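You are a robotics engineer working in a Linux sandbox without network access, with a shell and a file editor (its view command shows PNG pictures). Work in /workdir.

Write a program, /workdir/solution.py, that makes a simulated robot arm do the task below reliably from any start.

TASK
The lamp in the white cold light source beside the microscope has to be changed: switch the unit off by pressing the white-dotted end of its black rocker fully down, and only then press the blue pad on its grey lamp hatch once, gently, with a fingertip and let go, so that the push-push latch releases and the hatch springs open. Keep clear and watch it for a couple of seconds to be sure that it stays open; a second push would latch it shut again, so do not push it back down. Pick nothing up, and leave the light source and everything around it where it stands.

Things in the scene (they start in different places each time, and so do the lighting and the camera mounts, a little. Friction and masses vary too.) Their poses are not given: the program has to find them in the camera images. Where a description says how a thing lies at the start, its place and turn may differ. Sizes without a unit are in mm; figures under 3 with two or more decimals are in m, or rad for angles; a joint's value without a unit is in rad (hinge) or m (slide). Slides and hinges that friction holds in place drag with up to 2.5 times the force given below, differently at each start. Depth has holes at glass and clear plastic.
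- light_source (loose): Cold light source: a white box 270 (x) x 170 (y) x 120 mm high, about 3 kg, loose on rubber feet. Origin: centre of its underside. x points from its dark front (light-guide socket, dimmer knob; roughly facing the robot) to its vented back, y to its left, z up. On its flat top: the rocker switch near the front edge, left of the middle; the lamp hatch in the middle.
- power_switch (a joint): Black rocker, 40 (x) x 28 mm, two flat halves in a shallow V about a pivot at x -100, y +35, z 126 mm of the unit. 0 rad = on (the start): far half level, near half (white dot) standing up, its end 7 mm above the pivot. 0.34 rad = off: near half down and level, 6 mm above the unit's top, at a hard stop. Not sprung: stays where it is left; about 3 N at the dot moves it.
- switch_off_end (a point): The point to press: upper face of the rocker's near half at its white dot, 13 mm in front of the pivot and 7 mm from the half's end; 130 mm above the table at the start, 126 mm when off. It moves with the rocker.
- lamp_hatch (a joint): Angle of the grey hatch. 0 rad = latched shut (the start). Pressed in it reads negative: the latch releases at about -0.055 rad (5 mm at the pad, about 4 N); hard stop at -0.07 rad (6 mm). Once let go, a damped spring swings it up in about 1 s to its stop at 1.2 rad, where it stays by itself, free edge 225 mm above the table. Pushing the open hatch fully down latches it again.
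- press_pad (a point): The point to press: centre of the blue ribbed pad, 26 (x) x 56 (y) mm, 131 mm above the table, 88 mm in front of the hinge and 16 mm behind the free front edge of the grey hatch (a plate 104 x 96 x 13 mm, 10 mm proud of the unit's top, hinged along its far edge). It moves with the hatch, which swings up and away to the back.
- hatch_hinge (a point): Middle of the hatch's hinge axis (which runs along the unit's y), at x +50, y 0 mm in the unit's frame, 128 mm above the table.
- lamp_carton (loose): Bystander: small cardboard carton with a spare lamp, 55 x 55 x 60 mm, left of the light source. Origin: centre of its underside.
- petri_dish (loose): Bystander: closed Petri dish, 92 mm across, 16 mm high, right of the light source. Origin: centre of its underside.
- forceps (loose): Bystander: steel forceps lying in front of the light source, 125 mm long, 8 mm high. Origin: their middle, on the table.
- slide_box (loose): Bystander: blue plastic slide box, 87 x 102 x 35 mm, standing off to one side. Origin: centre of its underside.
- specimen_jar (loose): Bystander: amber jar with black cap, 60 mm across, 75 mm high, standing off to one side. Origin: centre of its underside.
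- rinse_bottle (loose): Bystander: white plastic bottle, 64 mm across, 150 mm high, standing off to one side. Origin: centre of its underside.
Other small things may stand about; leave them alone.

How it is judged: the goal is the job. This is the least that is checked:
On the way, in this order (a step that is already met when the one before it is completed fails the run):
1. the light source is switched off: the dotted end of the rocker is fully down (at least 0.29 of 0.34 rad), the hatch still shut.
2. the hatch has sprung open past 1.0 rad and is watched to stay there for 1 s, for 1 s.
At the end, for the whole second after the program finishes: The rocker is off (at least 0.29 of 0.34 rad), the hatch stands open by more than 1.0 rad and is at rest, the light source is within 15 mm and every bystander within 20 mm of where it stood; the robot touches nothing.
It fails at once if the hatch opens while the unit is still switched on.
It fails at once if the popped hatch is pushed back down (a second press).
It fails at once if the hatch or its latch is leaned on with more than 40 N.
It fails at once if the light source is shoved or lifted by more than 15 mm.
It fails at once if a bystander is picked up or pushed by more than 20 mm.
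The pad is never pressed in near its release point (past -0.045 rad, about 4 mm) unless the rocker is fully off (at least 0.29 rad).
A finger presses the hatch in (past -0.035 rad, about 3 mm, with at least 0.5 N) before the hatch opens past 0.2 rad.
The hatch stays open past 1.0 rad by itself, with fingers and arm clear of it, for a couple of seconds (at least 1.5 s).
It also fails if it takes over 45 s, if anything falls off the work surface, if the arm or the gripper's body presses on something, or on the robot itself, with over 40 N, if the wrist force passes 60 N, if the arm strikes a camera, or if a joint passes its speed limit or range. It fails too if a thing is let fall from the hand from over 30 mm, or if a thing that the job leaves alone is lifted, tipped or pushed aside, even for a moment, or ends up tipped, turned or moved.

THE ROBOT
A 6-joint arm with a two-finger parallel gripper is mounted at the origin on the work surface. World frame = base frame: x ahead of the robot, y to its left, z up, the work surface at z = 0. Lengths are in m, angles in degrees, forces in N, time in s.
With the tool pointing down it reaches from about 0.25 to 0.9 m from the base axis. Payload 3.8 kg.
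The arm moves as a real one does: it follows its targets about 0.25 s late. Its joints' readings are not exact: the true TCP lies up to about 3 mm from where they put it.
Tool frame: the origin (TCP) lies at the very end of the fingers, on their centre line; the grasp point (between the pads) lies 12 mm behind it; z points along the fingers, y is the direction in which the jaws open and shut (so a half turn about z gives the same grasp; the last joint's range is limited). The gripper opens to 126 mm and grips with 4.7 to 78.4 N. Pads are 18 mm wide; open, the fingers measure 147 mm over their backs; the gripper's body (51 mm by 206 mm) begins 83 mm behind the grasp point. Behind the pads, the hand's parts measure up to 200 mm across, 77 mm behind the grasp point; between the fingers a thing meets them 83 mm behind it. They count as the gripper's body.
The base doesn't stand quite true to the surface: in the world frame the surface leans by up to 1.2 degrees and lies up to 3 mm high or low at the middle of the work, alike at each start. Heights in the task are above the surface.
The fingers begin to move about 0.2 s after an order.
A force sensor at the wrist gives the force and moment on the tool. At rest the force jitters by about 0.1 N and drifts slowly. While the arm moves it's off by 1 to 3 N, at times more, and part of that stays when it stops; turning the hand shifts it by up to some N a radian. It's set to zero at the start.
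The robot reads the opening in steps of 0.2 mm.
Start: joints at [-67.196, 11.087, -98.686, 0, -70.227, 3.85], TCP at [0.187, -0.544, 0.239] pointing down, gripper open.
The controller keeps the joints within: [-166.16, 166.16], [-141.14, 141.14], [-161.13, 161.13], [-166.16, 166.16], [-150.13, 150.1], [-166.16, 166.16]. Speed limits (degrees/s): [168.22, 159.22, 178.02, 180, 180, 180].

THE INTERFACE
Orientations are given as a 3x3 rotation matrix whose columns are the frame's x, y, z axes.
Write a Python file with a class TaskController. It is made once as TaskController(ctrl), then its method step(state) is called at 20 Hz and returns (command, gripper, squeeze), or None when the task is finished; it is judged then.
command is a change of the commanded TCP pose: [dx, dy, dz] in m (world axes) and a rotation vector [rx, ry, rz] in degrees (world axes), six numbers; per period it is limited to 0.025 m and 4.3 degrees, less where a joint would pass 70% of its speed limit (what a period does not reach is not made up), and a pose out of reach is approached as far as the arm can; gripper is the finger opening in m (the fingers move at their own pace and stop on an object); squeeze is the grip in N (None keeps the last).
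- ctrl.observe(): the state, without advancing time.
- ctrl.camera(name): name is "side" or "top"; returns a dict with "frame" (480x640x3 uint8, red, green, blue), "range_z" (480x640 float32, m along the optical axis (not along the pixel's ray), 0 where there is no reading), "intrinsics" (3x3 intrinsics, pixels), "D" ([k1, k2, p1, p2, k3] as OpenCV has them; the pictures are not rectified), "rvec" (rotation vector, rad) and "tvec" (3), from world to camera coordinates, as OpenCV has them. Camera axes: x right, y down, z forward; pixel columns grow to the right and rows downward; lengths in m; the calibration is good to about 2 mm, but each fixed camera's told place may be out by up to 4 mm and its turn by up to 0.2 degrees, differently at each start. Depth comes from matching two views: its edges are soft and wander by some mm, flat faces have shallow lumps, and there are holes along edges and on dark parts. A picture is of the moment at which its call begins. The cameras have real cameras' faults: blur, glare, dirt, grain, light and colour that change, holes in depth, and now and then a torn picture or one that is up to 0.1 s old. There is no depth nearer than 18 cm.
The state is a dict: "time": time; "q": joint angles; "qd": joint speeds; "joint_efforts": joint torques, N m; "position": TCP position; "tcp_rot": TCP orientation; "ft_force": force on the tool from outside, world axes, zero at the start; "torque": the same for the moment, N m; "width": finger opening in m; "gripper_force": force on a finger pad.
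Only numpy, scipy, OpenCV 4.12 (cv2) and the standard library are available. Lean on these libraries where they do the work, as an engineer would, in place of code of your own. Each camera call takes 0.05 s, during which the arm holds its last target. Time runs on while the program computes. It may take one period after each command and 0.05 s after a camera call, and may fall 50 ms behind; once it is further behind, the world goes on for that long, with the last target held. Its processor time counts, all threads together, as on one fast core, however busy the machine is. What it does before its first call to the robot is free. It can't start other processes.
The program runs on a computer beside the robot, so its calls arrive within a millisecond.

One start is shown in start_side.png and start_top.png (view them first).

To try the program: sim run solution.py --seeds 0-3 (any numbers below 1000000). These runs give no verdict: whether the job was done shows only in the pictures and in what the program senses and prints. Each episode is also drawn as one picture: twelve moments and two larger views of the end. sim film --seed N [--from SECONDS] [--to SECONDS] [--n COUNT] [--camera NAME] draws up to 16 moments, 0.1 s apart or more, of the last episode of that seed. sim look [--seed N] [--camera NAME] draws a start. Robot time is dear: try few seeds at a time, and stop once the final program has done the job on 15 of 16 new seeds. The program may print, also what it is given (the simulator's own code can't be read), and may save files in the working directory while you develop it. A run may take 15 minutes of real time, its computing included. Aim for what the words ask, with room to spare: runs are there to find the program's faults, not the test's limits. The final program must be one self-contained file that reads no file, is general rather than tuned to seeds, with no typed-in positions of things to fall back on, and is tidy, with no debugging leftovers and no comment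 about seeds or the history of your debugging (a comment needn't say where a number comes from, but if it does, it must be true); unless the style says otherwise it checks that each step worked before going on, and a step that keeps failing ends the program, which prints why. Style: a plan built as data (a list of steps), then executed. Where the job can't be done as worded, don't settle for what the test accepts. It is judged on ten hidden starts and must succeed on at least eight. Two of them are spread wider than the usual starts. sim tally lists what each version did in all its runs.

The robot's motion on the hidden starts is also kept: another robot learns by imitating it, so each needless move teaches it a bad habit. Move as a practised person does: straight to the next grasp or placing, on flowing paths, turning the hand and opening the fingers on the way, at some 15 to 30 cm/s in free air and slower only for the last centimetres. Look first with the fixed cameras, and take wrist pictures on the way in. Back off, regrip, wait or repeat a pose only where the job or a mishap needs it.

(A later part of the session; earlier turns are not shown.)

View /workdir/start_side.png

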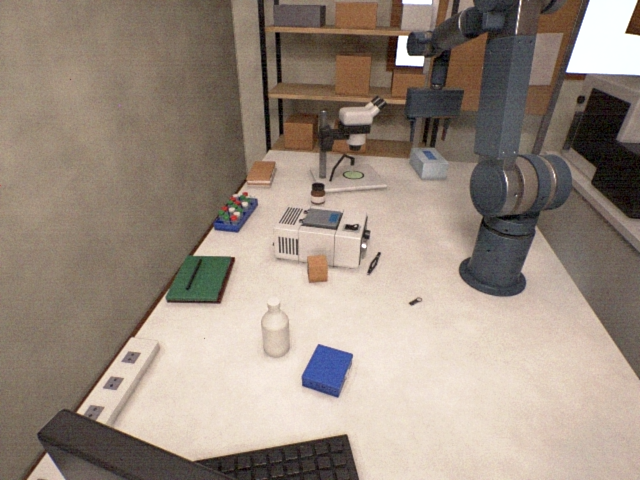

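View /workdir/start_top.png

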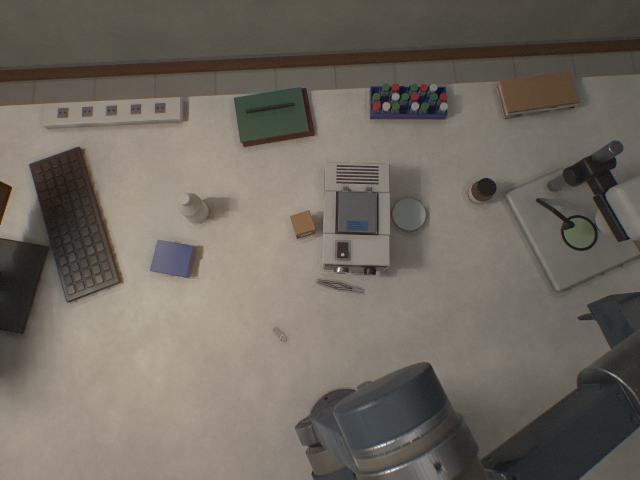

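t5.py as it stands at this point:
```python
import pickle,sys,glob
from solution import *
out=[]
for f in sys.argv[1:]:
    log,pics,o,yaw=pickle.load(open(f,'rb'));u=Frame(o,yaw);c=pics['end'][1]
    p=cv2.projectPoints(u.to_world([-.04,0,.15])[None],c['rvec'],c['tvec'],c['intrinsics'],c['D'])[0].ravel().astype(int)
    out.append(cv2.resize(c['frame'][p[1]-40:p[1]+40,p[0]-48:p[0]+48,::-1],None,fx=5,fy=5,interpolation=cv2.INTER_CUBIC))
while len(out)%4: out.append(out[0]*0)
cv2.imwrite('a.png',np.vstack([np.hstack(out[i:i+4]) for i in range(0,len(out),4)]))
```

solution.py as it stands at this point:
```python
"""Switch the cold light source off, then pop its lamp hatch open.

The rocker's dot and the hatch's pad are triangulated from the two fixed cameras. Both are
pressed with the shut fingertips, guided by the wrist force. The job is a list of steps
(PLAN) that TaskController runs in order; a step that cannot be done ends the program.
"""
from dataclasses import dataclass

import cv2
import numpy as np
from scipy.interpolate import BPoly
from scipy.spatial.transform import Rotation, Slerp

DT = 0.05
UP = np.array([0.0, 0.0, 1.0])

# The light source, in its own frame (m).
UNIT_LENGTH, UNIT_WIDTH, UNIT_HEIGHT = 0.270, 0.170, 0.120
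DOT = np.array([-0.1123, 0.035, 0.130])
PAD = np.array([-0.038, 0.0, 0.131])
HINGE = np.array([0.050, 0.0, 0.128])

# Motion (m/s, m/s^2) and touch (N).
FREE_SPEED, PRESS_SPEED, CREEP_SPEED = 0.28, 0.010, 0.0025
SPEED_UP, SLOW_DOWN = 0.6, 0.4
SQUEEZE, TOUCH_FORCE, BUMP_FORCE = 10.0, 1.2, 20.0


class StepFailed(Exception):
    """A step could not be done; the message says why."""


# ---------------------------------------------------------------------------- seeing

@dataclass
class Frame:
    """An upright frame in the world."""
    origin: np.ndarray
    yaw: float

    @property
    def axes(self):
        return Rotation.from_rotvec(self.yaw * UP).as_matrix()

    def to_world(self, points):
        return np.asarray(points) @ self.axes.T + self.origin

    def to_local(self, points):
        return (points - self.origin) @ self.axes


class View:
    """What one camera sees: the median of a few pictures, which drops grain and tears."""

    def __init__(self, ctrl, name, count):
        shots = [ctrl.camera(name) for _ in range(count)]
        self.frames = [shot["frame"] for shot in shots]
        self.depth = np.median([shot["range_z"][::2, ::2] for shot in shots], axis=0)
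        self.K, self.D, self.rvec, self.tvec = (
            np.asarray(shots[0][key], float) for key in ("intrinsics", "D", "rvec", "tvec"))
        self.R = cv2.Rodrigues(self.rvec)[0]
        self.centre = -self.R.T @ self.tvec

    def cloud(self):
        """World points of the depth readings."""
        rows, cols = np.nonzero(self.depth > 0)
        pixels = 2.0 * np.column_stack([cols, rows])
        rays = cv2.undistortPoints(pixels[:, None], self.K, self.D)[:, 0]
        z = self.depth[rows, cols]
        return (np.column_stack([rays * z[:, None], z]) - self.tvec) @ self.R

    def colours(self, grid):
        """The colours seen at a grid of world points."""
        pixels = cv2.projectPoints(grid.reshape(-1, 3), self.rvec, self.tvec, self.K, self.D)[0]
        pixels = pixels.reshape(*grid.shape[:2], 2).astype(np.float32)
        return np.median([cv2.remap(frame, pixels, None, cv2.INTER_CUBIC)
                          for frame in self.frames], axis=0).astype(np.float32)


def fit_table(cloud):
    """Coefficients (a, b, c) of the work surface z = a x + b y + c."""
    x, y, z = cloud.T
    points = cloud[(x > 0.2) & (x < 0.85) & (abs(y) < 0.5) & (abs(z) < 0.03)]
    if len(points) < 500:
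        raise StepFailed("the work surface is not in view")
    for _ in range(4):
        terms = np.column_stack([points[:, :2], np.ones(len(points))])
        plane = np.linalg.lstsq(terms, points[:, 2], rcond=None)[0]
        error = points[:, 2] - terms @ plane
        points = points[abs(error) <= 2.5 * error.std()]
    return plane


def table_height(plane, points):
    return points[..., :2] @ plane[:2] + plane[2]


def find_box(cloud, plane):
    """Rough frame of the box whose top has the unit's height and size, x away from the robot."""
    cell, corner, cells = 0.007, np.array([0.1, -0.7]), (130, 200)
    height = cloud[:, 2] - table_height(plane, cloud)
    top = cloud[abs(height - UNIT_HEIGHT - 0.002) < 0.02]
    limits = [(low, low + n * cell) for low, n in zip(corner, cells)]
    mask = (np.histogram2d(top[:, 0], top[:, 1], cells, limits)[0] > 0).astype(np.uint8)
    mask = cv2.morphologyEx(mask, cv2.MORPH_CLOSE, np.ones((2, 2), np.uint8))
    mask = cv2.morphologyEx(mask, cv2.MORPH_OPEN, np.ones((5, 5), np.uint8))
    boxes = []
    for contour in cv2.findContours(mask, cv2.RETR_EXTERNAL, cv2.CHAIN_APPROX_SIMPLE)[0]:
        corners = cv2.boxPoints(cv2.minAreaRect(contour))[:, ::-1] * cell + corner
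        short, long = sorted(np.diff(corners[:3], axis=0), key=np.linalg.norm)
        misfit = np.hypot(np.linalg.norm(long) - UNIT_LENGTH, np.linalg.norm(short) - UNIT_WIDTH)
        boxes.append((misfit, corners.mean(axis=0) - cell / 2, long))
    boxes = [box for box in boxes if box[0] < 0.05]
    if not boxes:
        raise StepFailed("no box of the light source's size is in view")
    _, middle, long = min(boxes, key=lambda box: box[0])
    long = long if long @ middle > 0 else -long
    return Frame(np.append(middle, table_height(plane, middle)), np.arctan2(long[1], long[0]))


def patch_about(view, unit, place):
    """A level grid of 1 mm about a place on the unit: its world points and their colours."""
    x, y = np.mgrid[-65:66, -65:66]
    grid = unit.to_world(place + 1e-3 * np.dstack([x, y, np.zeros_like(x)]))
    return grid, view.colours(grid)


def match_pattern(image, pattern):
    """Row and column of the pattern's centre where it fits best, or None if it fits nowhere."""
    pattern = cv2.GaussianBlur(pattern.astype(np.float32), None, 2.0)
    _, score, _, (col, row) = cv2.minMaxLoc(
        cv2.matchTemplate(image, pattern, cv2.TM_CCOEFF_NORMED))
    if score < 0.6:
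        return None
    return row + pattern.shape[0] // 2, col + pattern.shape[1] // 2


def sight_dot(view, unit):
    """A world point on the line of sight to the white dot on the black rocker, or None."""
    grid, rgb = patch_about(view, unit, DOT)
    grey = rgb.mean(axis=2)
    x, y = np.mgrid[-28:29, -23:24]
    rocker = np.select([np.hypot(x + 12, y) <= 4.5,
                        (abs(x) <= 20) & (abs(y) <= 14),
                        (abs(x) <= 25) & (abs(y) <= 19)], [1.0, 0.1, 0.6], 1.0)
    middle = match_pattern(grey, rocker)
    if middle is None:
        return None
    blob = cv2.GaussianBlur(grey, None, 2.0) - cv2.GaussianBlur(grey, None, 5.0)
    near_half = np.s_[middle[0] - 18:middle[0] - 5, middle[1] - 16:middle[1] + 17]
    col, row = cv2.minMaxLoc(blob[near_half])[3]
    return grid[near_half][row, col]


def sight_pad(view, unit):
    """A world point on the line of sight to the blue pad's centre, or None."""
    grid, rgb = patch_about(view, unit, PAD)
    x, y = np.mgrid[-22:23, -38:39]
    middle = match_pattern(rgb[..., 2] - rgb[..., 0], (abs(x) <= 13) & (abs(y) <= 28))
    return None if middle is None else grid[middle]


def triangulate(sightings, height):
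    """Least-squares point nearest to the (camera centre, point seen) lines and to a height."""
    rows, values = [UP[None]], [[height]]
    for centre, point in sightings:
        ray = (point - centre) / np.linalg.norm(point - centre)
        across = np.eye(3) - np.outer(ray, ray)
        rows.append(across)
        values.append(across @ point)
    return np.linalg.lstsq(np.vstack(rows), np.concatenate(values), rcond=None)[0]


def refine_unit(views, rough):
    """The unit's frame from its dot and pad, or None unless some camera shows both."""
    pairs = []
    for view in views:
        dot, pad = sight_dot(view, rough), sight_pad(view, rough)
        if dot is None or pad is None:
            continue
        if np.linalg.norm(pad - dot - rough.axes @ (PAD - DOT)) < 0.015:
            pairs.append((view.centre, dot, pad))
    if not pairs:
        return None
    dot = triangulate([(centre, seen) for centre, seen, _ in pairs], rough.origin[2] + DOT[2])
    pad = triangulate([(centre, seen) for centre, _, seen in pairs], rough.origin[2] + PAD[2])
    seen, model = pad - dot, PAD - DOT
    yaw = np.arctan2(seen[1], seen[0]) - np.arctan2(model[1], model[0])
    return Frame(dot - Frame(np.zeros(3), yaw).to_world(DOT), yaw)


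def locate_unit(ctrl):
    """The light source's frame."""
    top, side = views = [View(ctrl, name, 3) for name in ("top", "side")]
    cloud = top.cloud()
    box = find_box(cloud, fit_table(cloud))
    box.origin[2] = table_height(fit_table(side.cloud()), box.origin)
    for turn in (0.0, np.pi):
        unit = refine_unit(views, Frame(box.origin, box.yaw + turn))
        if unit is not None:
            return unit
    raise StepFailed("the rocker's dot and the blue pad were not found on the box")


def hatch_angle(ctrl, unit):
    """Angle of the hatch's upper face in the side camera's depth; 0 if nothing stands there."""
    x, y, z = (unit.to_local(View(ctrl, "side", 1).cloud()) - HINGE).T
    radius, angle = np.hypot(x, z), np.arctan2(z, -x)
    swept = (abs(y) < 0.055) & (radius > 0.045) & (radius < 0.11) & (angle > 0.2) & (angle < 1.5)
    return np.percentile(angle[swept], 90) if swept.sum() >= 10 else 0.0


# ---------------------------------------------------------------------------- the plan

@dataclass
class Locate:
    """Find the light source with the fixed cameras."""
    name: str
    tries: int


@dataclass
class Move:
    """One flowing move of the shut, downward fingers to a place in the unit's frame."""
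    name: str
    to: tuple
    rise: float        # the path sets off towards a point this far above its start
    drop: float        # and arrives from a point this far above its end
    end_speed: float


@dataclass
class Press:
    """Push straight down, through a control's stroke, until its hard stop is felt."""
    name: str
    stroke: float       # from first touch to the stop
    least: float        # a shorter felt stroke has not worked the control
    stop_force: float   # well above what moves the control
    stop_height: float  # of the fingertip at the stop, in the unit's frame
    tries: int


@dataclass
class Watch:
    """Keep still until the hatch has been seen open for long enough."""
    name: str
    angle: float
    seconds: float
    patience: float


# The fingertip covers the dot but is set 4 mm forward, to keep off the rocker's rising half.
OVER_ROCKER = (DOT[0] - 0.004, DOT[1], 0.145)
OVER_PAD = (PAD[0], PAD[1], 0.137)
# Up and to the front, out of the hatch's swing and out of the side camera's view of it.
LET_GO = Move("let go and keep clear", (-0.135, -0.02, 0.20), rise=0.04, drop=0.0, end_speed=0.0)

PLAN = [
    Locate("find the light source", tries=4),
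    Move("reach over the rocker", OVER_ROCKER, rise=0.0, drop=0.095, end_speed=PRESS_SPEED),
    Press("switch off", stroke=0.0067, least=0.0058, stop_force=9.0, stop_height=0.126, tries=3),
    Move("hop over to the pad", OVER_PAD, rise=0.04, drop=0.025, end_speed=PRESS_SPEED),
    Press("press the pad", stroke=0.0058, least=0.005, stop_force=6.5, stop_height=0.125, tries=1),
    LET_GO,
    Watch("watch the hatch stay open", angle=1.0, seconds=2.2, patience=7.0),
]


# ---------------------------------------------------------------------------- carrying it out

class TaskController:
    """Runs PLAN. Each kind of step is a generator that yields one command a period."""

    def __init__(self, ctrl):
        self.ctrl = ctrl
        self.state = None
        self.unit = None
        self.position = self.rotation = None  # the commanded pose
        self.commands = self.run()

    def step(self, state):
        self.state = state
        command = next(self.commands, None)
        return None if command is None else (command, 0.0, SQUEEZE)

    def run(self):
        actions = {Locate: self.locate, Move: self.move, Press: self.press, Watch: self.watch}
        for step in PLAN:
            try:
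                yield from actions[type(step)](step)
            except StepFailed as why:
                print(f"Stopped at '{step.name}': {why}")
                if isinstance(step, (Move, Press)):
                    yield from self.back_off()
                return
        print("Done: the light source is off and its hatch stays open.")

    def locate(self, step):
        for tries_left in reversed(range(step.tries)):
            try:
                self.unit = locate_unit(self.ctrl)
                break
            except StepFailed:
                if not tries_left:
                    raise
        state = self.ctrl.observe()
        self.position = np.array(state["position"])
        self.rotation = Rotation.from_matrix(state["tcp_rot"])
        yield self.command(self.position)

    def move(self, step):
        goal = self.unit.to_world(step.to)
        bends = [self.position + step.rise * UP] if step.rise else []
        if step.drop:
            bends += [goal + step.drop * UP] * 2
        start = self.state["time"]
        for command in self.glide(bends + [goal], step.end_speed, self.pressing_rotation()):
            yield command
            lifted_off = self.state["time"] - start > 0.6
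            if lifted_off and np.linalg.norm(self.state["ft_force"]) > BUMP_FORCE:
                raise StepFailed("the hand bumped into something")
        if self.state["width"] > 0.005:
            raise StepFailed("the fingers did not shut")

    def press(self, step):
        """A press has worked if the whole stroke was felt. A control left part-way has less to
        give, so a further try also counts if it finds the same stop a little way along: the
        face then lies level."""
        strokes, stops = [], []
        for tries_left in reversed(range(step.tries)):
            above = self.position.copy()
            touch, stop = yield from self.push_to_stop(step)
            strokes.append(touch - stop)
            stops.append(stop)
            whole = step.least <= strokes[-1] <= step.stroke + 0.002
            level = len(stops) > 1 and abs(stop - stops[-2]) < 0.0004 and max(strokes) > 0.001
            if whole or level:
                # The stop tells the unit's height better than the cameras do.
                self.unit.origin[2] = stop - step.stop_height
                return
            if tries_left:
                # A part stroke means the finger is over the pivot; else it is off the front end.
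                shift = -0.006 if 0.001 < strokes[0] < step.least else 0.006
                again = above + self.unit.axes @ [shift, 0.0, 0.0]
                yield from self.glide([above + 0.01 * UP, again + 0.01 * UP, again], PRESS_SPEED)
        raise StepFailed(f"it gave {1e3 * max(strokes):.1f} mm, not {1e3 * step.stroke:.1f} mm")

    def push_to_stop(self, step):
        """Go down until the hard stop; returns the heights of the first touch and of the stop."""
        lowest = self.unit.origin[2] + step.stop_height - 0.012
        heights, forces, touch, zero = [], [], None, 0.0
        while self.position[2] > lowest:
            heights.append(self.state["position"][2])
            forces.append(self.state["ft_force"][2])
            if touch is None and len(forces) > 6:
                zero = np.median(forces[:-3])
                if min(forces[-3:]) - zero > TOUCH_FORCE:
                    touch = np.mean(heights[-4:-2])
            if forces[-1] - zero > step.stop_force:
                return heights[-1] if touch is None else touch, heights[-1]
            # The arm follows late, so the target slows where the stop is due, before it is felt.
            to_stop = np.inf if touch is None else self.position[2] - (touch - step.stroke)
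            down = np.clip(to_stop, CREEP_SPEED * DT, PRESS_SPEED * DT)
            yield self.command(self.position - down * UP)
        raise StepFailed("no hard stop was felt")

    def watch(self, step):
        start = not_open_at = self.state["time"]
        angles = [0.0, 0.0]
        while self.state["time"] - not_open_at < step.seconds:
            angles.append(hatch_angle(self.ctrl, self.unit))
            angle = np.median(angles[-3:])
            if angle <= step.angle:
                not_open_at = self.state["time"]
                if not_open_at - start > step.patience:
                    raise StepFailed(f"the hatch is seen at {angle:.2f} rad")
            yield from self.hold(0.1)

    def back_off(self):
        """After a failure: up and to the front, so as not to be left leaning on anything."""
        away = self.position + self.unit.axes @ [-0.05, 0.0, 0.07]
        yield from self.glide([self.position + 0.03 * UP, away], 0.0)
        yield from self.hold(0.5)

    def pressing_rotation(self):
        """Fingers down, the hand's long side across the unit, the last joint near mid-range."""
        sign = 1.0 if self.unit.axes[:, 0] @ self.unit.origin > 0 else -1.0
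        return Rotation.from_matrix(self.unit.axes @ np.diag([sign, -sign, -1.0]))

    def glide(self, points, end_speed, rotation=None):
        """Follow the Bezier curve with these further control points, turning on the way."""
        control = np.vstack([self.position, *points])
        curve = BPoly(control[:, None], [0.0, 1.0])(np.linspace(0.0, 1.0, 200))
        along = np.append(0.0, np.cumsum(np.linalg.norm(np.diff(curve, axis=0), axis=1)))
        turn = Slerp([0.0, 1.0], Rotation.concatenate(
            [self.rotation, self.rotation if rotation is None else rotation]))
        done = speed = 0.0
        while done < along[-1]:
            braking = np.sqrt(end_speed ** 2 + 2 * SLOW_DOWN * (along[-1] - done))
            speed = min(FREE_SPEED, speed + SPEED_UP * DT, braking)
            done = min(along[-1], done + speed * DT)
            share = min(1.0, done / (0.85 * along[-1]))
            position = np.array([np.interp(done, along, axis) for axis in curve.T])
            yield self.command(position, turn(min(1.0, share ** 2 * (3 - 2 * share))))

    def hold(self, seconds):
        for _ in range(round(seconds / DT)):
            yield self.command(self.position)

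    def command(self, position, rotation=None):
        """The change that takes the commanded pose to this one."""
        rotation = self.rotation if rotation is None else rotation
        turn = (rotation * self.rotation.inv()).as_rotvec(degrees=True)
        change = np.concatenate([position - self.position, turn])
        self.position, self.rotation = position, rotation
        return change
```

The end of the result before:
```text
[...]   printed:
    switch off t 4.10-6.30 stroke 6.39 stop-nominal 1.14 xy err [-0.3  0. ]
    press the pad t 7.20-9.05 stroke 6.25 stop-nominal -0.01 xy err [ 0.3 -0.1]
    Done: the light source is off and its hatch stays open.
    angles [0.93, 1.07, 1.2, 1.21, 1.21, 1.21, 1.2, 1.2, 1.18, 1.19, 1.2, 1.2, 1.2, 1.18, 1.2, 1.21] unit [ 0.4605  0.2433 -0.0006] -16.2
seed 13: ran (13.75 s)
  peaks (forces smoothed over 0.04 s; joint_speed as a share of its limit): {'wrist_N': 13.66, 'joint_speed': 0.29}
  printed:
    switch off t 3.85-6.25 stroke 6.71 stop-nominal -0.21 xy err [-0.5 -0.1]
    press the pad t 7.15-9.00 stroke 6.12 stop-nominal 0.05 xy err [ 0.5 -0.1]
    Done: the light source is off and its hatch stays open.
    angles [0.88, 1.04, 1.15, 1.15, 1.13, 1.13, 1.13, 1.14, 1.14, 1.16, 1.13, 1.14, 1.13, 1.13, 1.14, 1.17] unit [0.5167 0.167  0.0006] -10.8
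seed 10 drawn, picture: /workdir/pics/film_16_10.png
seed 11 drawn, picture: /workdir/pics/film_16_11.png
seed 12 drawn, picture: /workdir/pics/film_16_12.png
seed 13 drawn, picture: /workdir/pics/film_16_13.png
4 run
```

```bash
cd /workdir; python3 t5.py data/log_????.pkl; python3 - <<'E'
s=open('solution.py').read()
s=s.replace('''len(forces) > 6:
                zero = np.median(forces[:-3])
''','''len(forces) > 9:
                zero = np.median(forces[5:-3])  # the first readings are off while the arm brakes
''').replace("stop_force=6.5","stop_force=7.0")
a=s.index("# Up and to the front, out");b=s.index("PLAN = [")
s=s[:a]+'''# Out of the hatch's swing, and out of the side camera's view of it.
CLEAR = (-0.135, -0.02, 0.20)

'''+s[b:]
s=s.replace("    LET_GO,\n",'''    Move("let go and keep clear", CLEAR, rise=0.04, drop=0.0, end_speed=0.0),\n''')
s=s.replace('''    return points[..., :2] @ plane''','''    return points[..., :2] @ plane''').replace('''    raise StepFailed("the rocker's dot and the blue pad were not found on the box")


''','''    raise StepFailed("the rocker's dot and the blue pad were not found on the box")


''')
open('solution.py','w').write(s)
E
cat solution.py; python3 -m pyflakes solution.py
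```

View /workdir/a.png

View /workdir/pics/film_16_10.png

```text
"""Switch the cold light source off, then pop its lamp hatch open.

The rocker's dot and the hatch's pad are triangulated from the two fixed cameras. Both are
pressed with the shut fingertips, guided by the wrist force. The job is a list of steps
(PLAN) that TaskController runs in order; a step that cannot be done ends the program.
"""
from dataclasses import dataclass

import cv2
import numpy as np
from scipy.interpolate import BPoly
from scipy.spatial.transform import Rotation, Slerp

DT = 0.05
UP = np.array([0.0, 0.0, 1.0])

# The light source, in its own frame (m).
UNIT_LENGTH, UNIT_WIDTH, UNIT_HEIGHT = 0.270, 0.170, 0.120
DOT = np.array([-0.1123, 0.035, 0.130])
PAD = np.array([-0.038, 0.0, 0.131])
HINGE = np.array([0.050, 0.0, 0.128])

# Motion (m/s, m/s^2) and touch (N).
FREE_SPEED, PRESS_SPEED, CREEP_SPEED = 0.28, 0.010, 0.0025
SPEED_UP, SLOW_DOWN = 0.6, 0.4
SQUEEZE, TOUCH_FORCE, BUMP_FORCE = 10.0, 1.2, 20.0


class StepFailed(Exception):
    """A step could not be done; the message says why."""


# ---------------------------------------------------------------------------- seeing

@dataclass
class Frame:
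    """An upright frame in the world."""
    origin: np.ndarray
    yaw: float

    @property
    def axes(self):
        return Rotation.from_rotvec(self.yaw * UP).as_matrix()

    def to_world(self, points):
        return np.asarray(points) @ self.axes.T + self.origin

    def to_local(self, points):
        return (points - self.origin) @ self.axes


class View:
    """What one camera sees: the median of a few pictures, which drops grain and tears."""

    def __init__(self, ctrl, name, count):
        shots = [ctrl.camera(name) for _ in range(count)]
        self.frames = [shot["frame"] for shot in shots]
        self.depth = np.median([shot["range_z"][::2, ::2] for shot in shots], axis=0)
        self.K, self.D, self.rvec, self.tvec = (
            np.asarray(shots[0][key], float) for key in ("intrinsics", "D", "rvec", "tvec"))
        self.R = cv2.Rodrigues(self.rvec)[0]
        self.centre = -self.R.T @ self.tvec

    def cloud(self):
        """World points of the depth readings."""
        rows, cols = np.nonzero(self.depth > 0)
        pixels = 2.0 * np.column_stack([cols, rows])
        rays = cv2.undistortPoints(pixels[:, None], self.K, self.D)[:, 0]
        z = self.depth[rows, cols]
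        return (np.column_stack([rays * z[:, None], z]) - self.tvec) @ self.R

    def colours(self, grid):
        """The colours seen at a grid of world points."""
        pixels = cv2.projectPoints(grid.reshape(-1, 3), self.rvec, self.tvec, self.K, self.D)[0]
        pixels = pixels.reshape(*grid.shape[:2], 2).astype(np.float32)
        return np.median([cv2.remap(frame, pixels, None, cv2.INTER_CUBIC)
                          for frame in self.frames], axis=0).astype(np.float32)


def fit_table(cloud):
    """Coefficients (a, b, c) of the work surface z = a x + b y + c."""
    x, y, z = cloud.T
    points = cloud[(x > 0.2) & (x < 0.85) & (abs(y) < 0.5) & (abs(z) < 0.03)]
    if len(points) < 500:
        raise StepFailed("the work surface is not in view")
    for _ in range(4):
        terms = np.column_stack([points[:, :2], np.ones(len(points))])
        plane = np.linalg.lstsq(terms, points[:, 2], rcond=None)[0]
        error = points[:, 2] - terms @ plane
        points = points[abs(error) <= 2.5 * error.std()]
    return plane


def table_height(plane, points):
    return points[..., :2] @ plane[:2] + plane[2]


def find_box(cloud, plane):
    """Rough frame of the box whose top has the unit's height and size, x away from the robot."""
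    cell, corner, cells = 0.007, np.array([0.1, -0.7]), (130, 200)
    height = cloud[:, 2] - table_height(plane, cloud)
    top = cloud[abs(height - UNIT_HEIGHT - 0.002) < 0.02]
    limits = [(low, low + n * cell) for low, n in zip(corner, cells)]
    mask = (np.histogram2d(top[:, 0], top[:, 1], cells, limits)[0] > 0).astype(np.uint8)
    mask = cv2.morphologyEx(mask, cv2.MORPH_CLOSE, np.ones((2, 2), np.uint8))
    mask = cv2.morphologyEx(mask, cv2.MORPH_OPEN, np.ones((5, 5), np.uint8))
    boxes = []
    for contour in cv2.findContours(mask, cv2.RETR_EXTERNAL, cv2.CHAIN_APPROX_SIMPLE)[0]:
        corners = cv2.boxPoints(cv2.minAreaRect(contour))[:, ::-1] * cell + corner
        short, long = sorted(np.diff(corners[:3], axis=0), key=np.linalg.norm)
        misfit = np.hypot(np.linalg.norm(long) - UNIT_LENGTH, np.linalg.norm(short) - UNIT_WIDTH)
        boxes.append((misfit, corners.mean(axis=0) - cell / 2, long))
    boxes = [box for box in boxes if box[0] < 0.05]
    if not boxes:
        raise StepFailed("no box of the light source's size is in view")
    _, middle, long = min(boxes, key=lambda box: box[0])
    long = long if long @ middle > 0 else -long
    return Frame(np.append(middle, table_height(plane, middle)), np.arctan2(long[1], long[0]))


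def patch_about(view, unit, place):
    """A level grid of 1 mm about a place on the unit: its world points and their colours."""
    x, y = np.mgrid[-65:66, -65:66]
    grid = unit.to_world(place + 1e-3 * np.dstack([x, y, np.zeros_like(x)]))
    return grid, view.colours(grid)


def match_pattern(image, pattern):
    """Row and column of the pattern's centre where it fits best, or None if it fits nowhere."""
    pattern = cv2.GaussianBlur(pattern.astype(np.float32), None, 2.0)
    _, score, _, (col, row) = cv2.minMaxLoc(
        cv2.matchTemplate(image, pattern, cv2.TM_CCOEFF_NORMED))
    if score < 0.6:
        return None
    return row + pattern.shape[0] // 2, col + pattern.shape[1] // 2


def sight_dot(view, unit):
    """A world point on the line of sight to the white dot on the black rocker, or None."""
    grid, rgb = patch_about(view, unit, DOT)
    grey = rgb.mean(axis=2)
    x, y = np.mgrid[-28:29, -23:24]
    rocker = np.select([np.hypot(x + 12, y) <= 4.5,
                        (abs(x) <= 20) & (abs(y) <= 14),
                        (abs(x) <= 25) & (abs(y) <= 19)], [1.0, 0.1, 0.6], 1.0)
    middle = match_pattern(grey, rocker)
    if middle is None:
        return None
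    blob = cv2.GaussianBlur(grey, None, 2.0) - cv2.GaussianBlur(grey, None, 5.0)
    near_half = np.s_[middle[0] - 18:middle[0] - 5, middle[1] - 16:middle[1] + 17]
    col, row = cv2.minMaxLoc(blob[near_half])[3]
    return grid[near_half][row, col]


def sight_pad(view, unit):
    """A world point on the line of sight to the blue pad's centre, or None."""
    grid, rgb = patch_about(view, unit, PAD)
    x, y = np.mgrid[-22:23, -38:39]
    middle = match_pattern(rgb[..., 2] - rgb[..., 0], (abs(x) <= 13) & (abs(y) <= 28))
    return None if middle is None else grid[middle]


def triangulate(sightings, height):
    """Least-squares point nearest to the (camera centre, point seen) lines and to a height."""
    rows, values = [UP[None]], [[height]]
    for centre, point in sightings:
        ray = (point - centre) / np.linalg.norm(point - centre)
        across = np.eye(3) - np.outer(ray, ray)
        rows.append(across)
        values.append(across @ point)
    return np.linalg.lstsq(np.vstack(rows), np.concatenate(values), rcond=None)[0]


def refine_unit(views, rough):
    """The unit's frame from its dot and pad, or None unless some camera shows both."""
    pairs = []
    for view in views:
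        dot, pad = sight_dot(view, rough), sight_pad(view, rough)
        if dot is None or pad is None:
            continue
        if np.linalg.norm(pad - dot - rough.axes @ (PAD - DOT)) < 0.015:
            pairs.append((view.centre, dot, pad))
    if not pairs:
        return None
    dot = triangulate([(centre, seen) for centre, seen, _ in pairs], rough.origin[2] + DOT[2])
    pad = triangulate([(centre, seen) for centre, _, seen in pairs], rough.origin[2] + PAD[2])
    seen, model = pad - dot, PAD - DOT
    yaw = np.arctan2(seen[1], seen[0]) - np.arctan2(model[1], model[0])
    return Frame(dot - Frame(np.zeros(3), yaw).to_world(DOT), yaw)


def locate_unit(ctrl):
    """The light source's frame."""
    top, side = views = [View(ctrl, name, 3) for name in ("top", "side")]
    cloud = top.cloud()
    box = find_box(cloud, fit_table(cloud))
    box.origin[2] = table_height(fit_table(side.cloud()), box.origin)
    for turn in (0.0, np.pi):
        unit = refine_unit(views, Frame(box.origin, box.yaw + turn))
        if unit is not None:
            return unit
    raise StepFailed("the rocker's dot and the blue pad were not found on the box")


def hatch_angle(ctrl, unit):
    """Angle of the hatch's upper face in the side camera's depth; 0 if nothing stands there."""
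    x, y, z = (unit.to_local(View(ctrl, "side", 1).cloud()) - HINGE).T
    radius, angle = np.hypot(x, z), np.arctan2(z, -x)
    swept = (abs(y) < 0.055) & (radius > 0.045) & (radius < 0.11) & (angle > 0.2) & (angle < 1.5)
    return np.percentile(angle[swept], 90) if swept.sum() >= 10 else 0.0


# ---------------------------------------------------------------------------- the plan

@dataclass
class Locate:
    """Find the light source with the fixed cameras."""
    name: str
    tries: int


@dataclass
class Move:
    """One flowing move of the shut, downward fingers to a place in the unit's frame."""
    name: str
    to: tuple
    rise: float        # the path sets off towards a point this far above its start
    drop: float        # and arrives from a point this far above its end
    end_speed: float


@dataclass
class Press:
    """Push straight down, through a control's stroke, until its hard stop is felt."""
    name: str
    stroke: float       # from first touch to the stop
    least: float        # a shorter felt stroke has not worked the control
    stop_force: float   # well above what moves the control
    stop_height: float  # of the fingertip at the stop, in the unit's frame
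    tries: int


@dataclass
class Watch:
    """Keep still until the hatch has been seen open for long enough."""
    name: str
    angle: float
    seconds: float
    patience: float


# The fingertip covers the dot but is set 4 mm forward, to keep off the rocker's rising half.
OVER_ROCKER = (DOT[0] - 0.004, DOT[1], 0.145)
OVER_PAD = (PAD[0], PAD[1], 0.137)
# Out of the hatch's swing, and out of the side camera's view of it.
CLEAR = (-0.135, -0.02, 0.20)

PLAN = [
    Locate("find the light source", tries=4),
    Move("reach over the rocker", OVER_ROCKER, rise=0.0, drop=0.095, end_speed=PRESS_SPEED),
    Press("switch off", stroke=0.0067, least=0.0058, stop_force=9.0, stop_height=0.126, tries=3),
    Move("hop over to the pad", OVER_PAD, rise=0.04, drop=0.025, end_speed=PRESS_SPEED),
    Press("press the pad", stroke=0.0058, least=0.005, stop_force=7.0, stop_height=0.125, tries=1),
    Move("let go and keep clear", CLEAR, rise=0.04, drop=0.0, end_speed=0.0),
    Watch("watch the hatch stay open", angle=1.0, seconds=2.2, patience=7.0),
]


# ---------------------------------------------------------------------------- carrying it out

class TaskController:
    """Runs PLAN. Each kind of step is a generator that yields one command a period."""

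    def __init__(self, ctrl):
        self.ctrl = ctrl
        self.state = None
        self.unit = None
        self.position = self.rotation = None  # the commanded pose
        self.commands = self.run()

    def step(self, state):
        self.state = state
        command = next(self.commands, None)
        return None if command is None else (command, 0.0, SQUEEZE)

    def run(self):
        actions = {Locate: self.locate, Move: self.move, Press: self.press, Watch: self.watch}
        for step in PLAN:
            try:
                yield from actions[type(step)](step)
            except StepFailed as why:
                print(f"Stopped at '{step.name}': {why}")
                if isinstance(step, (Move, Press)):
                    yield from self.back_off()
                return
        print("Done: the light source is off and its hatch stays open.")

    def locate(self, step):
        for tries_left in reversed(range(step.tries)):
            try:
                self.unit = locate_unit(self.ctrl)
                break
            except StepFailed:
                if not tries_left:
                    raise
        state = self.ctrl.observe()
        self.position = np.array(state["position"])
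        self.rotation = Rotation.from_matrix(state["tcp_rot"])
        yield self.command(self.position)

    def move(self, step):
        goal = self.unit.to_world(step.to)
        bends = [self.position + step.rise * UP] if step.rise else []
        if step.drop:
            bends += [goal + step.drop * UP] * 2
        start = self.state["time"]
        for command in self.glide(bends + [goal], step.end_speed, self.pressing_rotation()):
            yield command
            lifted_off = self.state["time"] - start > 0.6
            if lifted_off and np.linalg.norm(self.state["ft_force"]) > BUMP_FORCE:
                raise StepFailed("the hand bumped into something")
        if self.state["width"] > 0.005:
            raise StepFailed("the fingers did not shut")

    def press(self, step):
        """A press has worked if the whole stroke was felt. A control left part-way has less to
        give, so a further try also counts if it finds the same stop a little way along: the
        face then lies level."""
        strokes, stops = [], []
        for tries_left in reversed(range(step.tries)):
            above = self.position.copy()
            touch, stop = yield from self.push_to_stop(step)
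            strokes.append(touch - stop)
            stops.append(stop)
            whole = step.least <= strokes[-1] <= step.stroke + 0.002
            level = len(stops) > 1 and abs(stop - stops[-2]) < 0.0004 and max(strokes) > 0.001
            if whole or level:
                # The stop tells the unit's height better than the cameras do.
                self.unit.origin[2] = stop - step.stop_height
                return
            if tries_left:
                # A part stroke means the finger is over the pivot; else it is off the front end.
                shift = -0.006 if 0.001 < strokes[0] < step.least else 0.006
                again = above + self.unit.axes @ [shift, 0.0, 0.0]
                yield from self.glide([above + 0.01 * UP, again + 0.01 * UP, again], PRESS_SPEED)
        raise StepFailed(f"it gave {1e3 * max(strokes):.1f} mm, not {1e3 * step.stroke:.1f} mm")

    def push_to_stop(self, step):
        """Go down until the hard stop; returns the heights of the first touch and of the stop."""
        lowest = self.unit.origin[2] + step.stop_height - 0.012
        heights, forces, touch, zero = [], [], None, 0.0
        while self.position[2] > lowest:
            heights.append(self.state["position"][2])
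            forces.append(self.state["ft_force"][2])
            if touch is None and len(forces) > 9:
                zero = np.median(forces[5:-3])  # the first readings are off while the arm brakes
                if min(forces[-3:]) - zero > TOUCH_FORCE:
                    touch = np.mean(heights[-4:-2])
            if forces[-1] - zero > step.stop_force:
                return heights[-1] if touch is None else touch, heights[-1]
            # The arm follows late, so the target slows where the stop is due, before it is felt.
            to_stop = np.inf if touch is None else self.position[2] - (touch - step.stroke)
            down = np.clip(to_stop, CREEP_SPEED * DT, PRESS_SPEED * DT)
            yield self.command(self.position - down * UP)
        raise StepFailed("no hard stop was felt")

    def watch(self, step):
        start = not_open_at = self.state["time"]
        angles = [0.0, 0.0]
        while self.state["time"] - not_open_at < step.seconds:
            angles.append(hatch_angle(self.ctrl, self.unit))
            angle = np.median(angles[-3:])
            if angle <= step.angle:
                not_open_at = self.state["time"]
                if not_open_at - start > step.patience:
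                    raise StepFailed(f"the hatch is seen at {angle:.2f} rad")
            yield from self.hold(0.1)

    def back_off(self):
        """After a failure: up and to the front, so as not to be left leaning on anything."""
        away = self.position + self.unit.axes @ [-0.05, 0.0, 0.07]
        yield from self.glide([self.position + 0.03 * UP, away], 0.0)
        yield from self.hold(0.5)

    def pressing_rotation(self):
        """Fingers down, the hand's long side across the unit, the last joint near mid-range."""
        sign = 1.0 if self.unit.axes[:, 0] @ self.unit.origin > 0 else -1.0
        return Rotation.from_matrix(self.unit.axes @ np.diag([sign, -sign, -1.0]))

    def glide(self, points, end_speed, rotation=None):
        """Follow the Bezier curve with these further control points, turning on the way."""
        control = np.vstack([self.position, *points])
        curve = BPoly(control[:, None], [0.0, 1.0])(np.linspace(0.0, 1.0, 200))
        along = np.append(0.0, np.cumsum(np.linalg.norm(np.diff(curve, axis=0), axis=1)))
        turn = Slerp([0.0, 1.0], Rotation.concatenate(
            [self.rotation, self.rotation if rotation is None else rotation]))
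        done = speed = 0.0
        while done < along[-1]:
            braking = np.sqrt(end_speed ** 2 + 2 * SLOW_DOWN * (along[-1] - done))
            speed = min(FREE_SPEED, speed + SPEED_UP * DT, braking)
            done = min(along[-1], done + speed * DT)
            share = min(1.0, done / (0.85 * along[-1]))
            position = np.array([np.interp(done, along, axis) for axis in curve.T])
            yield self.command(position, turn(min(1.0, share ** 2 * (3 - 2 * share))))

    def hold(self, seconds):
        for _ in range(round(seconds / DT)):
            yield self.command(self.position)

    def command(self, position, rotation=None):
        """The change that takes the commanded pose to this one."""
        rotation = self.rotation if rotation is None else rotation
        turn = (rotation * self.rotation.inv()).as_rotvec(degrees=True)
        change = np.concatenate([position - self.position, turn])
        self.position, self.rotation = position, rotation
        return change
```

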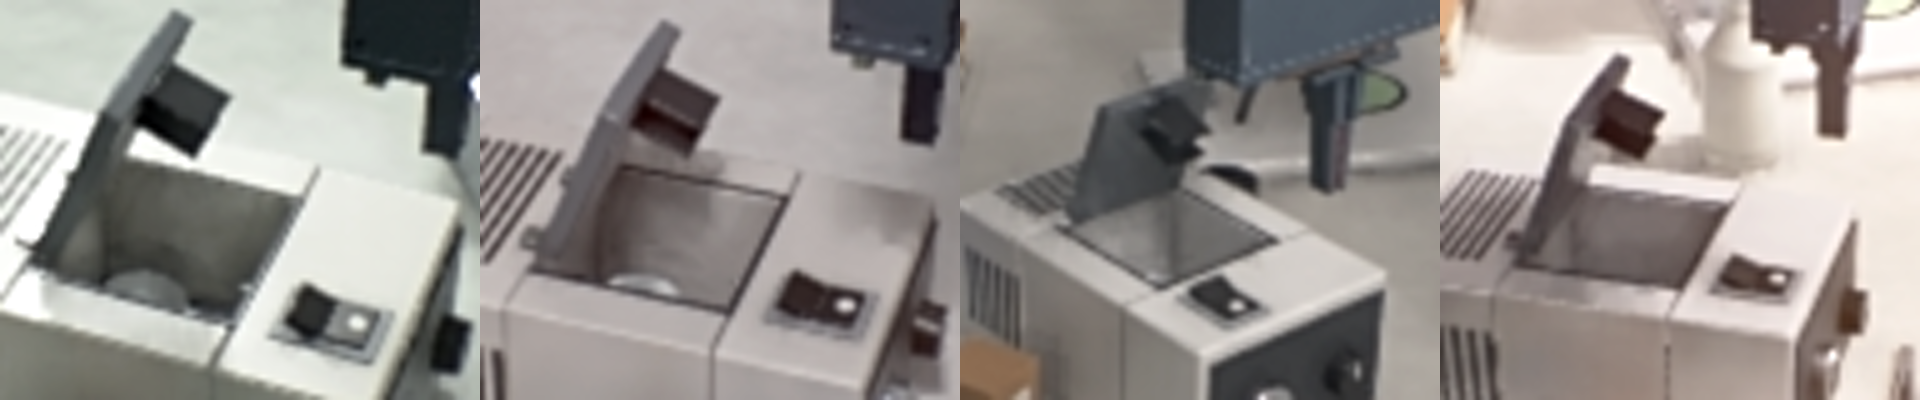

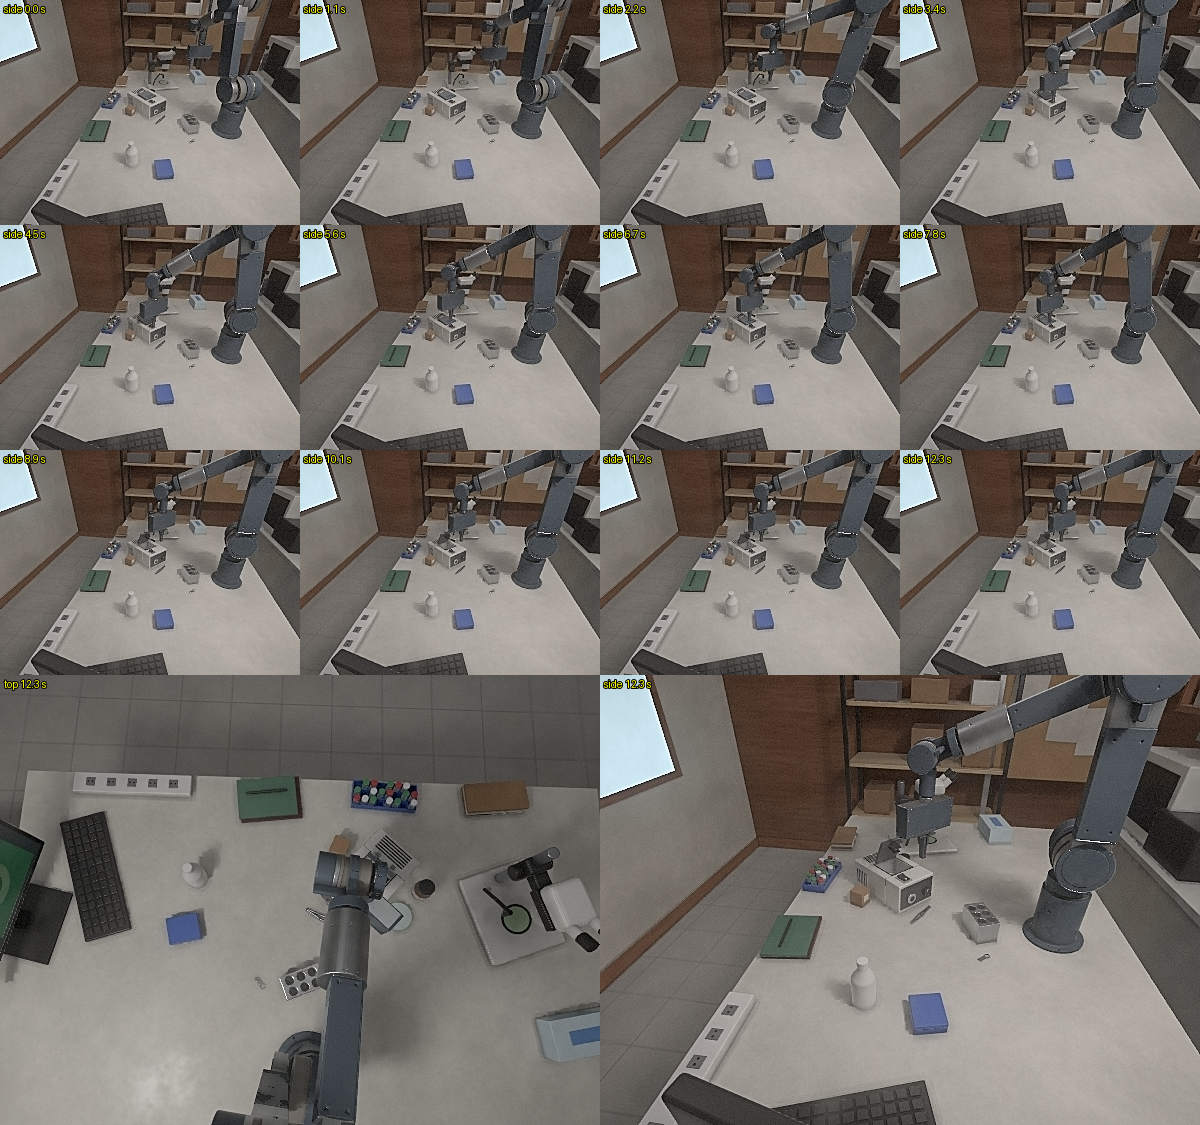

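```bash
cd /workdir; sed -i 's/CLEAR = (-0.135, -0.02, 0.20)/CLEAR = (-0.135, -0.02, 0.22)/' solution.py; sim run solution.py --seeds 100-107
```

```text
seed 100: ran (12.85 s)
  peaks (forces smoothed over 0.04 s; joint_speed as a share of its limit): {'wrist_N': 13.73, 'joint_speed': 0.26}
  printed:
    Done: the light source is off and its hatch stays open.
seed 101: ran (13.0 s)
  peaks (forces smoothed over 0.04 s; joint_speed as a share of its limit): {'wrist_N': 13.67, 'joint_speed': 0.22}
  printed:
    Done: the light source is off and its hatch stays open.
seed 102: ran (13.25 s)
  peaks (forces smoothed over 0.04 s; joint_speed as a share of its limit): {'wrist_N': 13.2, 'joint_speed': 0.24}
  printed:
    Done: the light source is off and its hatch stays open.
seed 103: ran (13.0 s)
  peaks (forces smoothed over 0.04 s; joint_speed as a share of its limit): {'wrist_N': 13.98, 'joint_speed': 0.2}
  printed:
    Done: the light source is off and its hatch stays open.
seed 104: ran (13.85 s)
  peaks (forces smoothed over 0.04 s; joint_speed as a share of its limit): {'wrist_N': 14.9, 'joint_speed': 0.24}
  printed:
    Done: the light source is off and its hatch stays open.
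seed 105: ran (14.1 s)
  peaks (forces smoothed over 0.04 s; joint_speed as a share of its limit): {'wrist_N': 12.5, 'joint_speed': 0.25}
  printed:
    Done: the light source is off and its hatch stays open.
seed 106: ran (12.95 s)
  peaks (forces smoothed over 0.04 s; joint_speed as a share of its limit): {'wrist_N': 14.93, 'joint_speed': 0.23}
  printed:
    Done: the light source is off and its hatch stays open.
seed 107: ran (12.9 s)
  peaks (forces smoothed over 0.04 s; joint_speed as a share of its limit): {'wrist_N': 14.55, 'joint_speed': 0.24}
  printed:
    Done: the light source is off and its hatch stays open.
seed 100 drawn, picture: /workdir/pics/film_24_100.png
seed 101 drawn, picture: /workdir/pics/film_24_101.png
seed 102 drawn, picture: /workdir/pics/film_24_102.png
seed 103 drawn, picture: /workdir/pics/film_24_103.png
seed 104 drawn, picture: /workdir/pics/film_24_104.png
seed 105 drawn, picture: /workdir/pics/film_24_105.png
seed 106 drawn, picture: /workdir/pics/film_24_106.png
seed 107 drawn, picture: /workdir/pics/film_24_107.png
8 run
```

```bash
cd /workdir; sim run solution.py --seeds 108-115 | grep -v drawn; sim tally; python3 - <<'E'
import cv2,glob,numpy as np
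o=[]
for s in range(100,116):
    im=cv2.imread(glob.glob('pics/film_*_%d.png'%s)[0])[675:,600:]
    c=cv2.resize(im[150:310,200:400],None,fx=2.4,fy=2.4,interpolation=cv2.INTER_CUBIC);cv2.putText(c,str(s),(5,25),0,.8,(0,255,255),2);o.append(c)
cv2.imwrite('a.png',np.vstack([np.hstack(o[i:i+4]) for i in range(0,16,4)]))
E
```

View /workdir/a.png

```text
seed 108: ran (12.5 s)
  peaks (forces smoothed over 0.04 s; joint_speed as a share of its limit): {'wrist_N': 14.16, 'joint_speed': 0.24}
  printed:
    Done: the light source is off and its hatch stays open.
seed 109: ran (12.9 s)
  peaks (forces smoothed over 0.04 s; joint_speed as a share of its limit): {'wrist_N': 13.71, 'joint_speed': 0.24}
  printed:
    Done: the light source is off and its hatch stays open.
seed 110: ran (14.2 s)
  peaks (forces smoothed over 0.04 s; joint_speed as a share of its limit): {'wrist_N': 12.88, 'joint_speed': 0.23}
  printed:
    Done: the light source is off and its hatch stays open.
seed 111: ran (12.45 s)
  peaks (forces smoothed over 0.04 s; joint_speed as a share of its limit): {'wrist_N': 14.11, 'joint_speed': 0.22}
  printed:
    Done: the light source is off and its hatch stays open.
seed 112: ran (14.0 s)
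  peaks (forces smoothed over 0.04 s; joint_speed as a share of its limit): {'wrist_N': 14.42, 'joint_speed': 0.32}
  printed:
    Done: the light source is off and its hatch stays open.
seed 113: ran (12.5 s)
  peaks (forces smoothed over 0.04 s; joint_speed as a share of its limit): {'wrist_N': 14.22, 'joint_speed': 0.28}
  printed:
    Done: the light source is off and its hatch stays open.
seed 114: ran (12.75 s)
  peaks (forces smoothed over 0.04 s; joint_speed as a share of its limit): {'wrist_N': 12.64, 'joint_speed': 0.2}
  printed:
    Done: the light source is off and its hatch stays open.
seed 115: ran (13.35 s)
  peaks (forces smoothed over 0.04 s; joint_speed as a share of its limit): {'wrist_N': 13.92, 'joint_speed': 0.24}
  printed:
    Done: the light source is off and its hatch stays open.
8 run
version 1, probe.py: 4 runs, on seeds 0-3; peak wrist force 0 N, highest fall 0 mm, largest shift of a thing to be left alone 0 mm
version 2, exp.py: 1 runs, on seeds 0; peak wrist force 27 N, highest fall 0 mm, largest shift of a thing to be left alone 0 mm
version 3, dbg.py: 3 runs, on seeds 1-3; peak wrist force 14 N, highest fall 0 mm, largest shift of a thing to be left alone 0 mm
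version 4, dbg.py: 1 runs, on seeds 3; peak wrist force 28 N, highest fall 0 mm, largest shift of a thing to be left alone 0 mm
version 5, dbg.py: 1 runs, on seeds 3; peak wrist force 23 N, highest fall 0 mm, largest shift of a thing to be left alone 0 mm
version 6, dbg.py: 1 runs, on seeds 3; peak wrist force 27 N, highest fall 0 mm, largest shift of a thing to be left alone 0 mm
version 7, dbg.py: 1 runs, on seeds 3; peak wrist force 23 N, highest fall 0 mm, largest shift of a thing to be left alone 0 mm
version 8, dbg.py: 4 runs, on seeds 10-13; peak wrist force 14 N, highest fall 0 mm, largest shift of a thing to be left alone 0 mm
version 9, solution.py as it stands: 16 runs, on seeds 100-115; peak wrist force 15 N, highest fall 0 mm, largest shift of a thing to be left alone 0 mm
```

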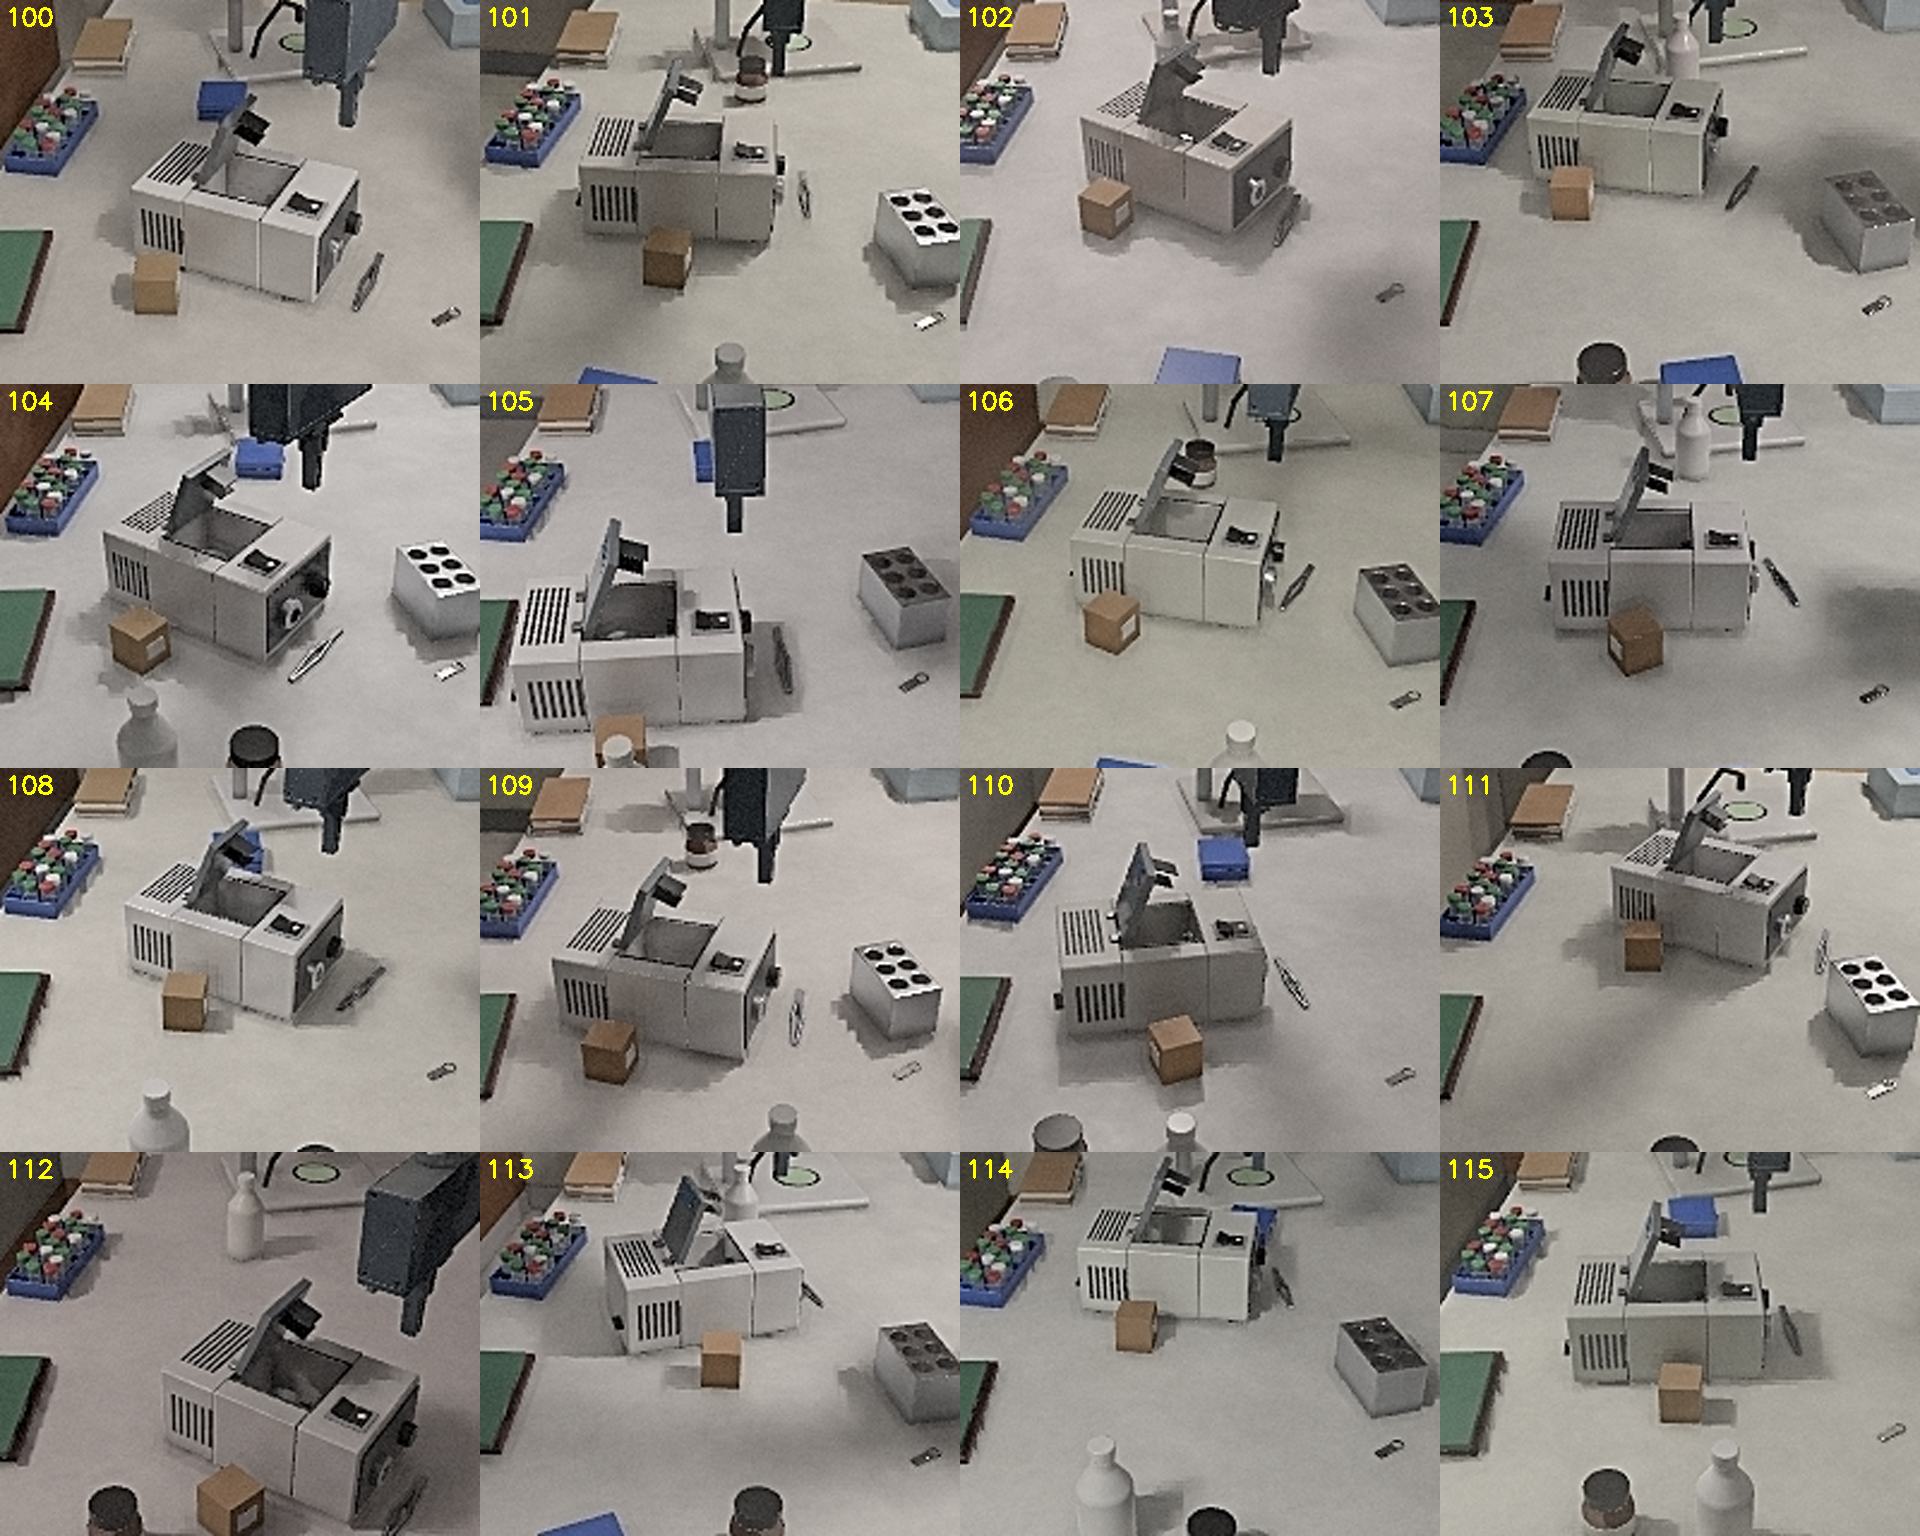

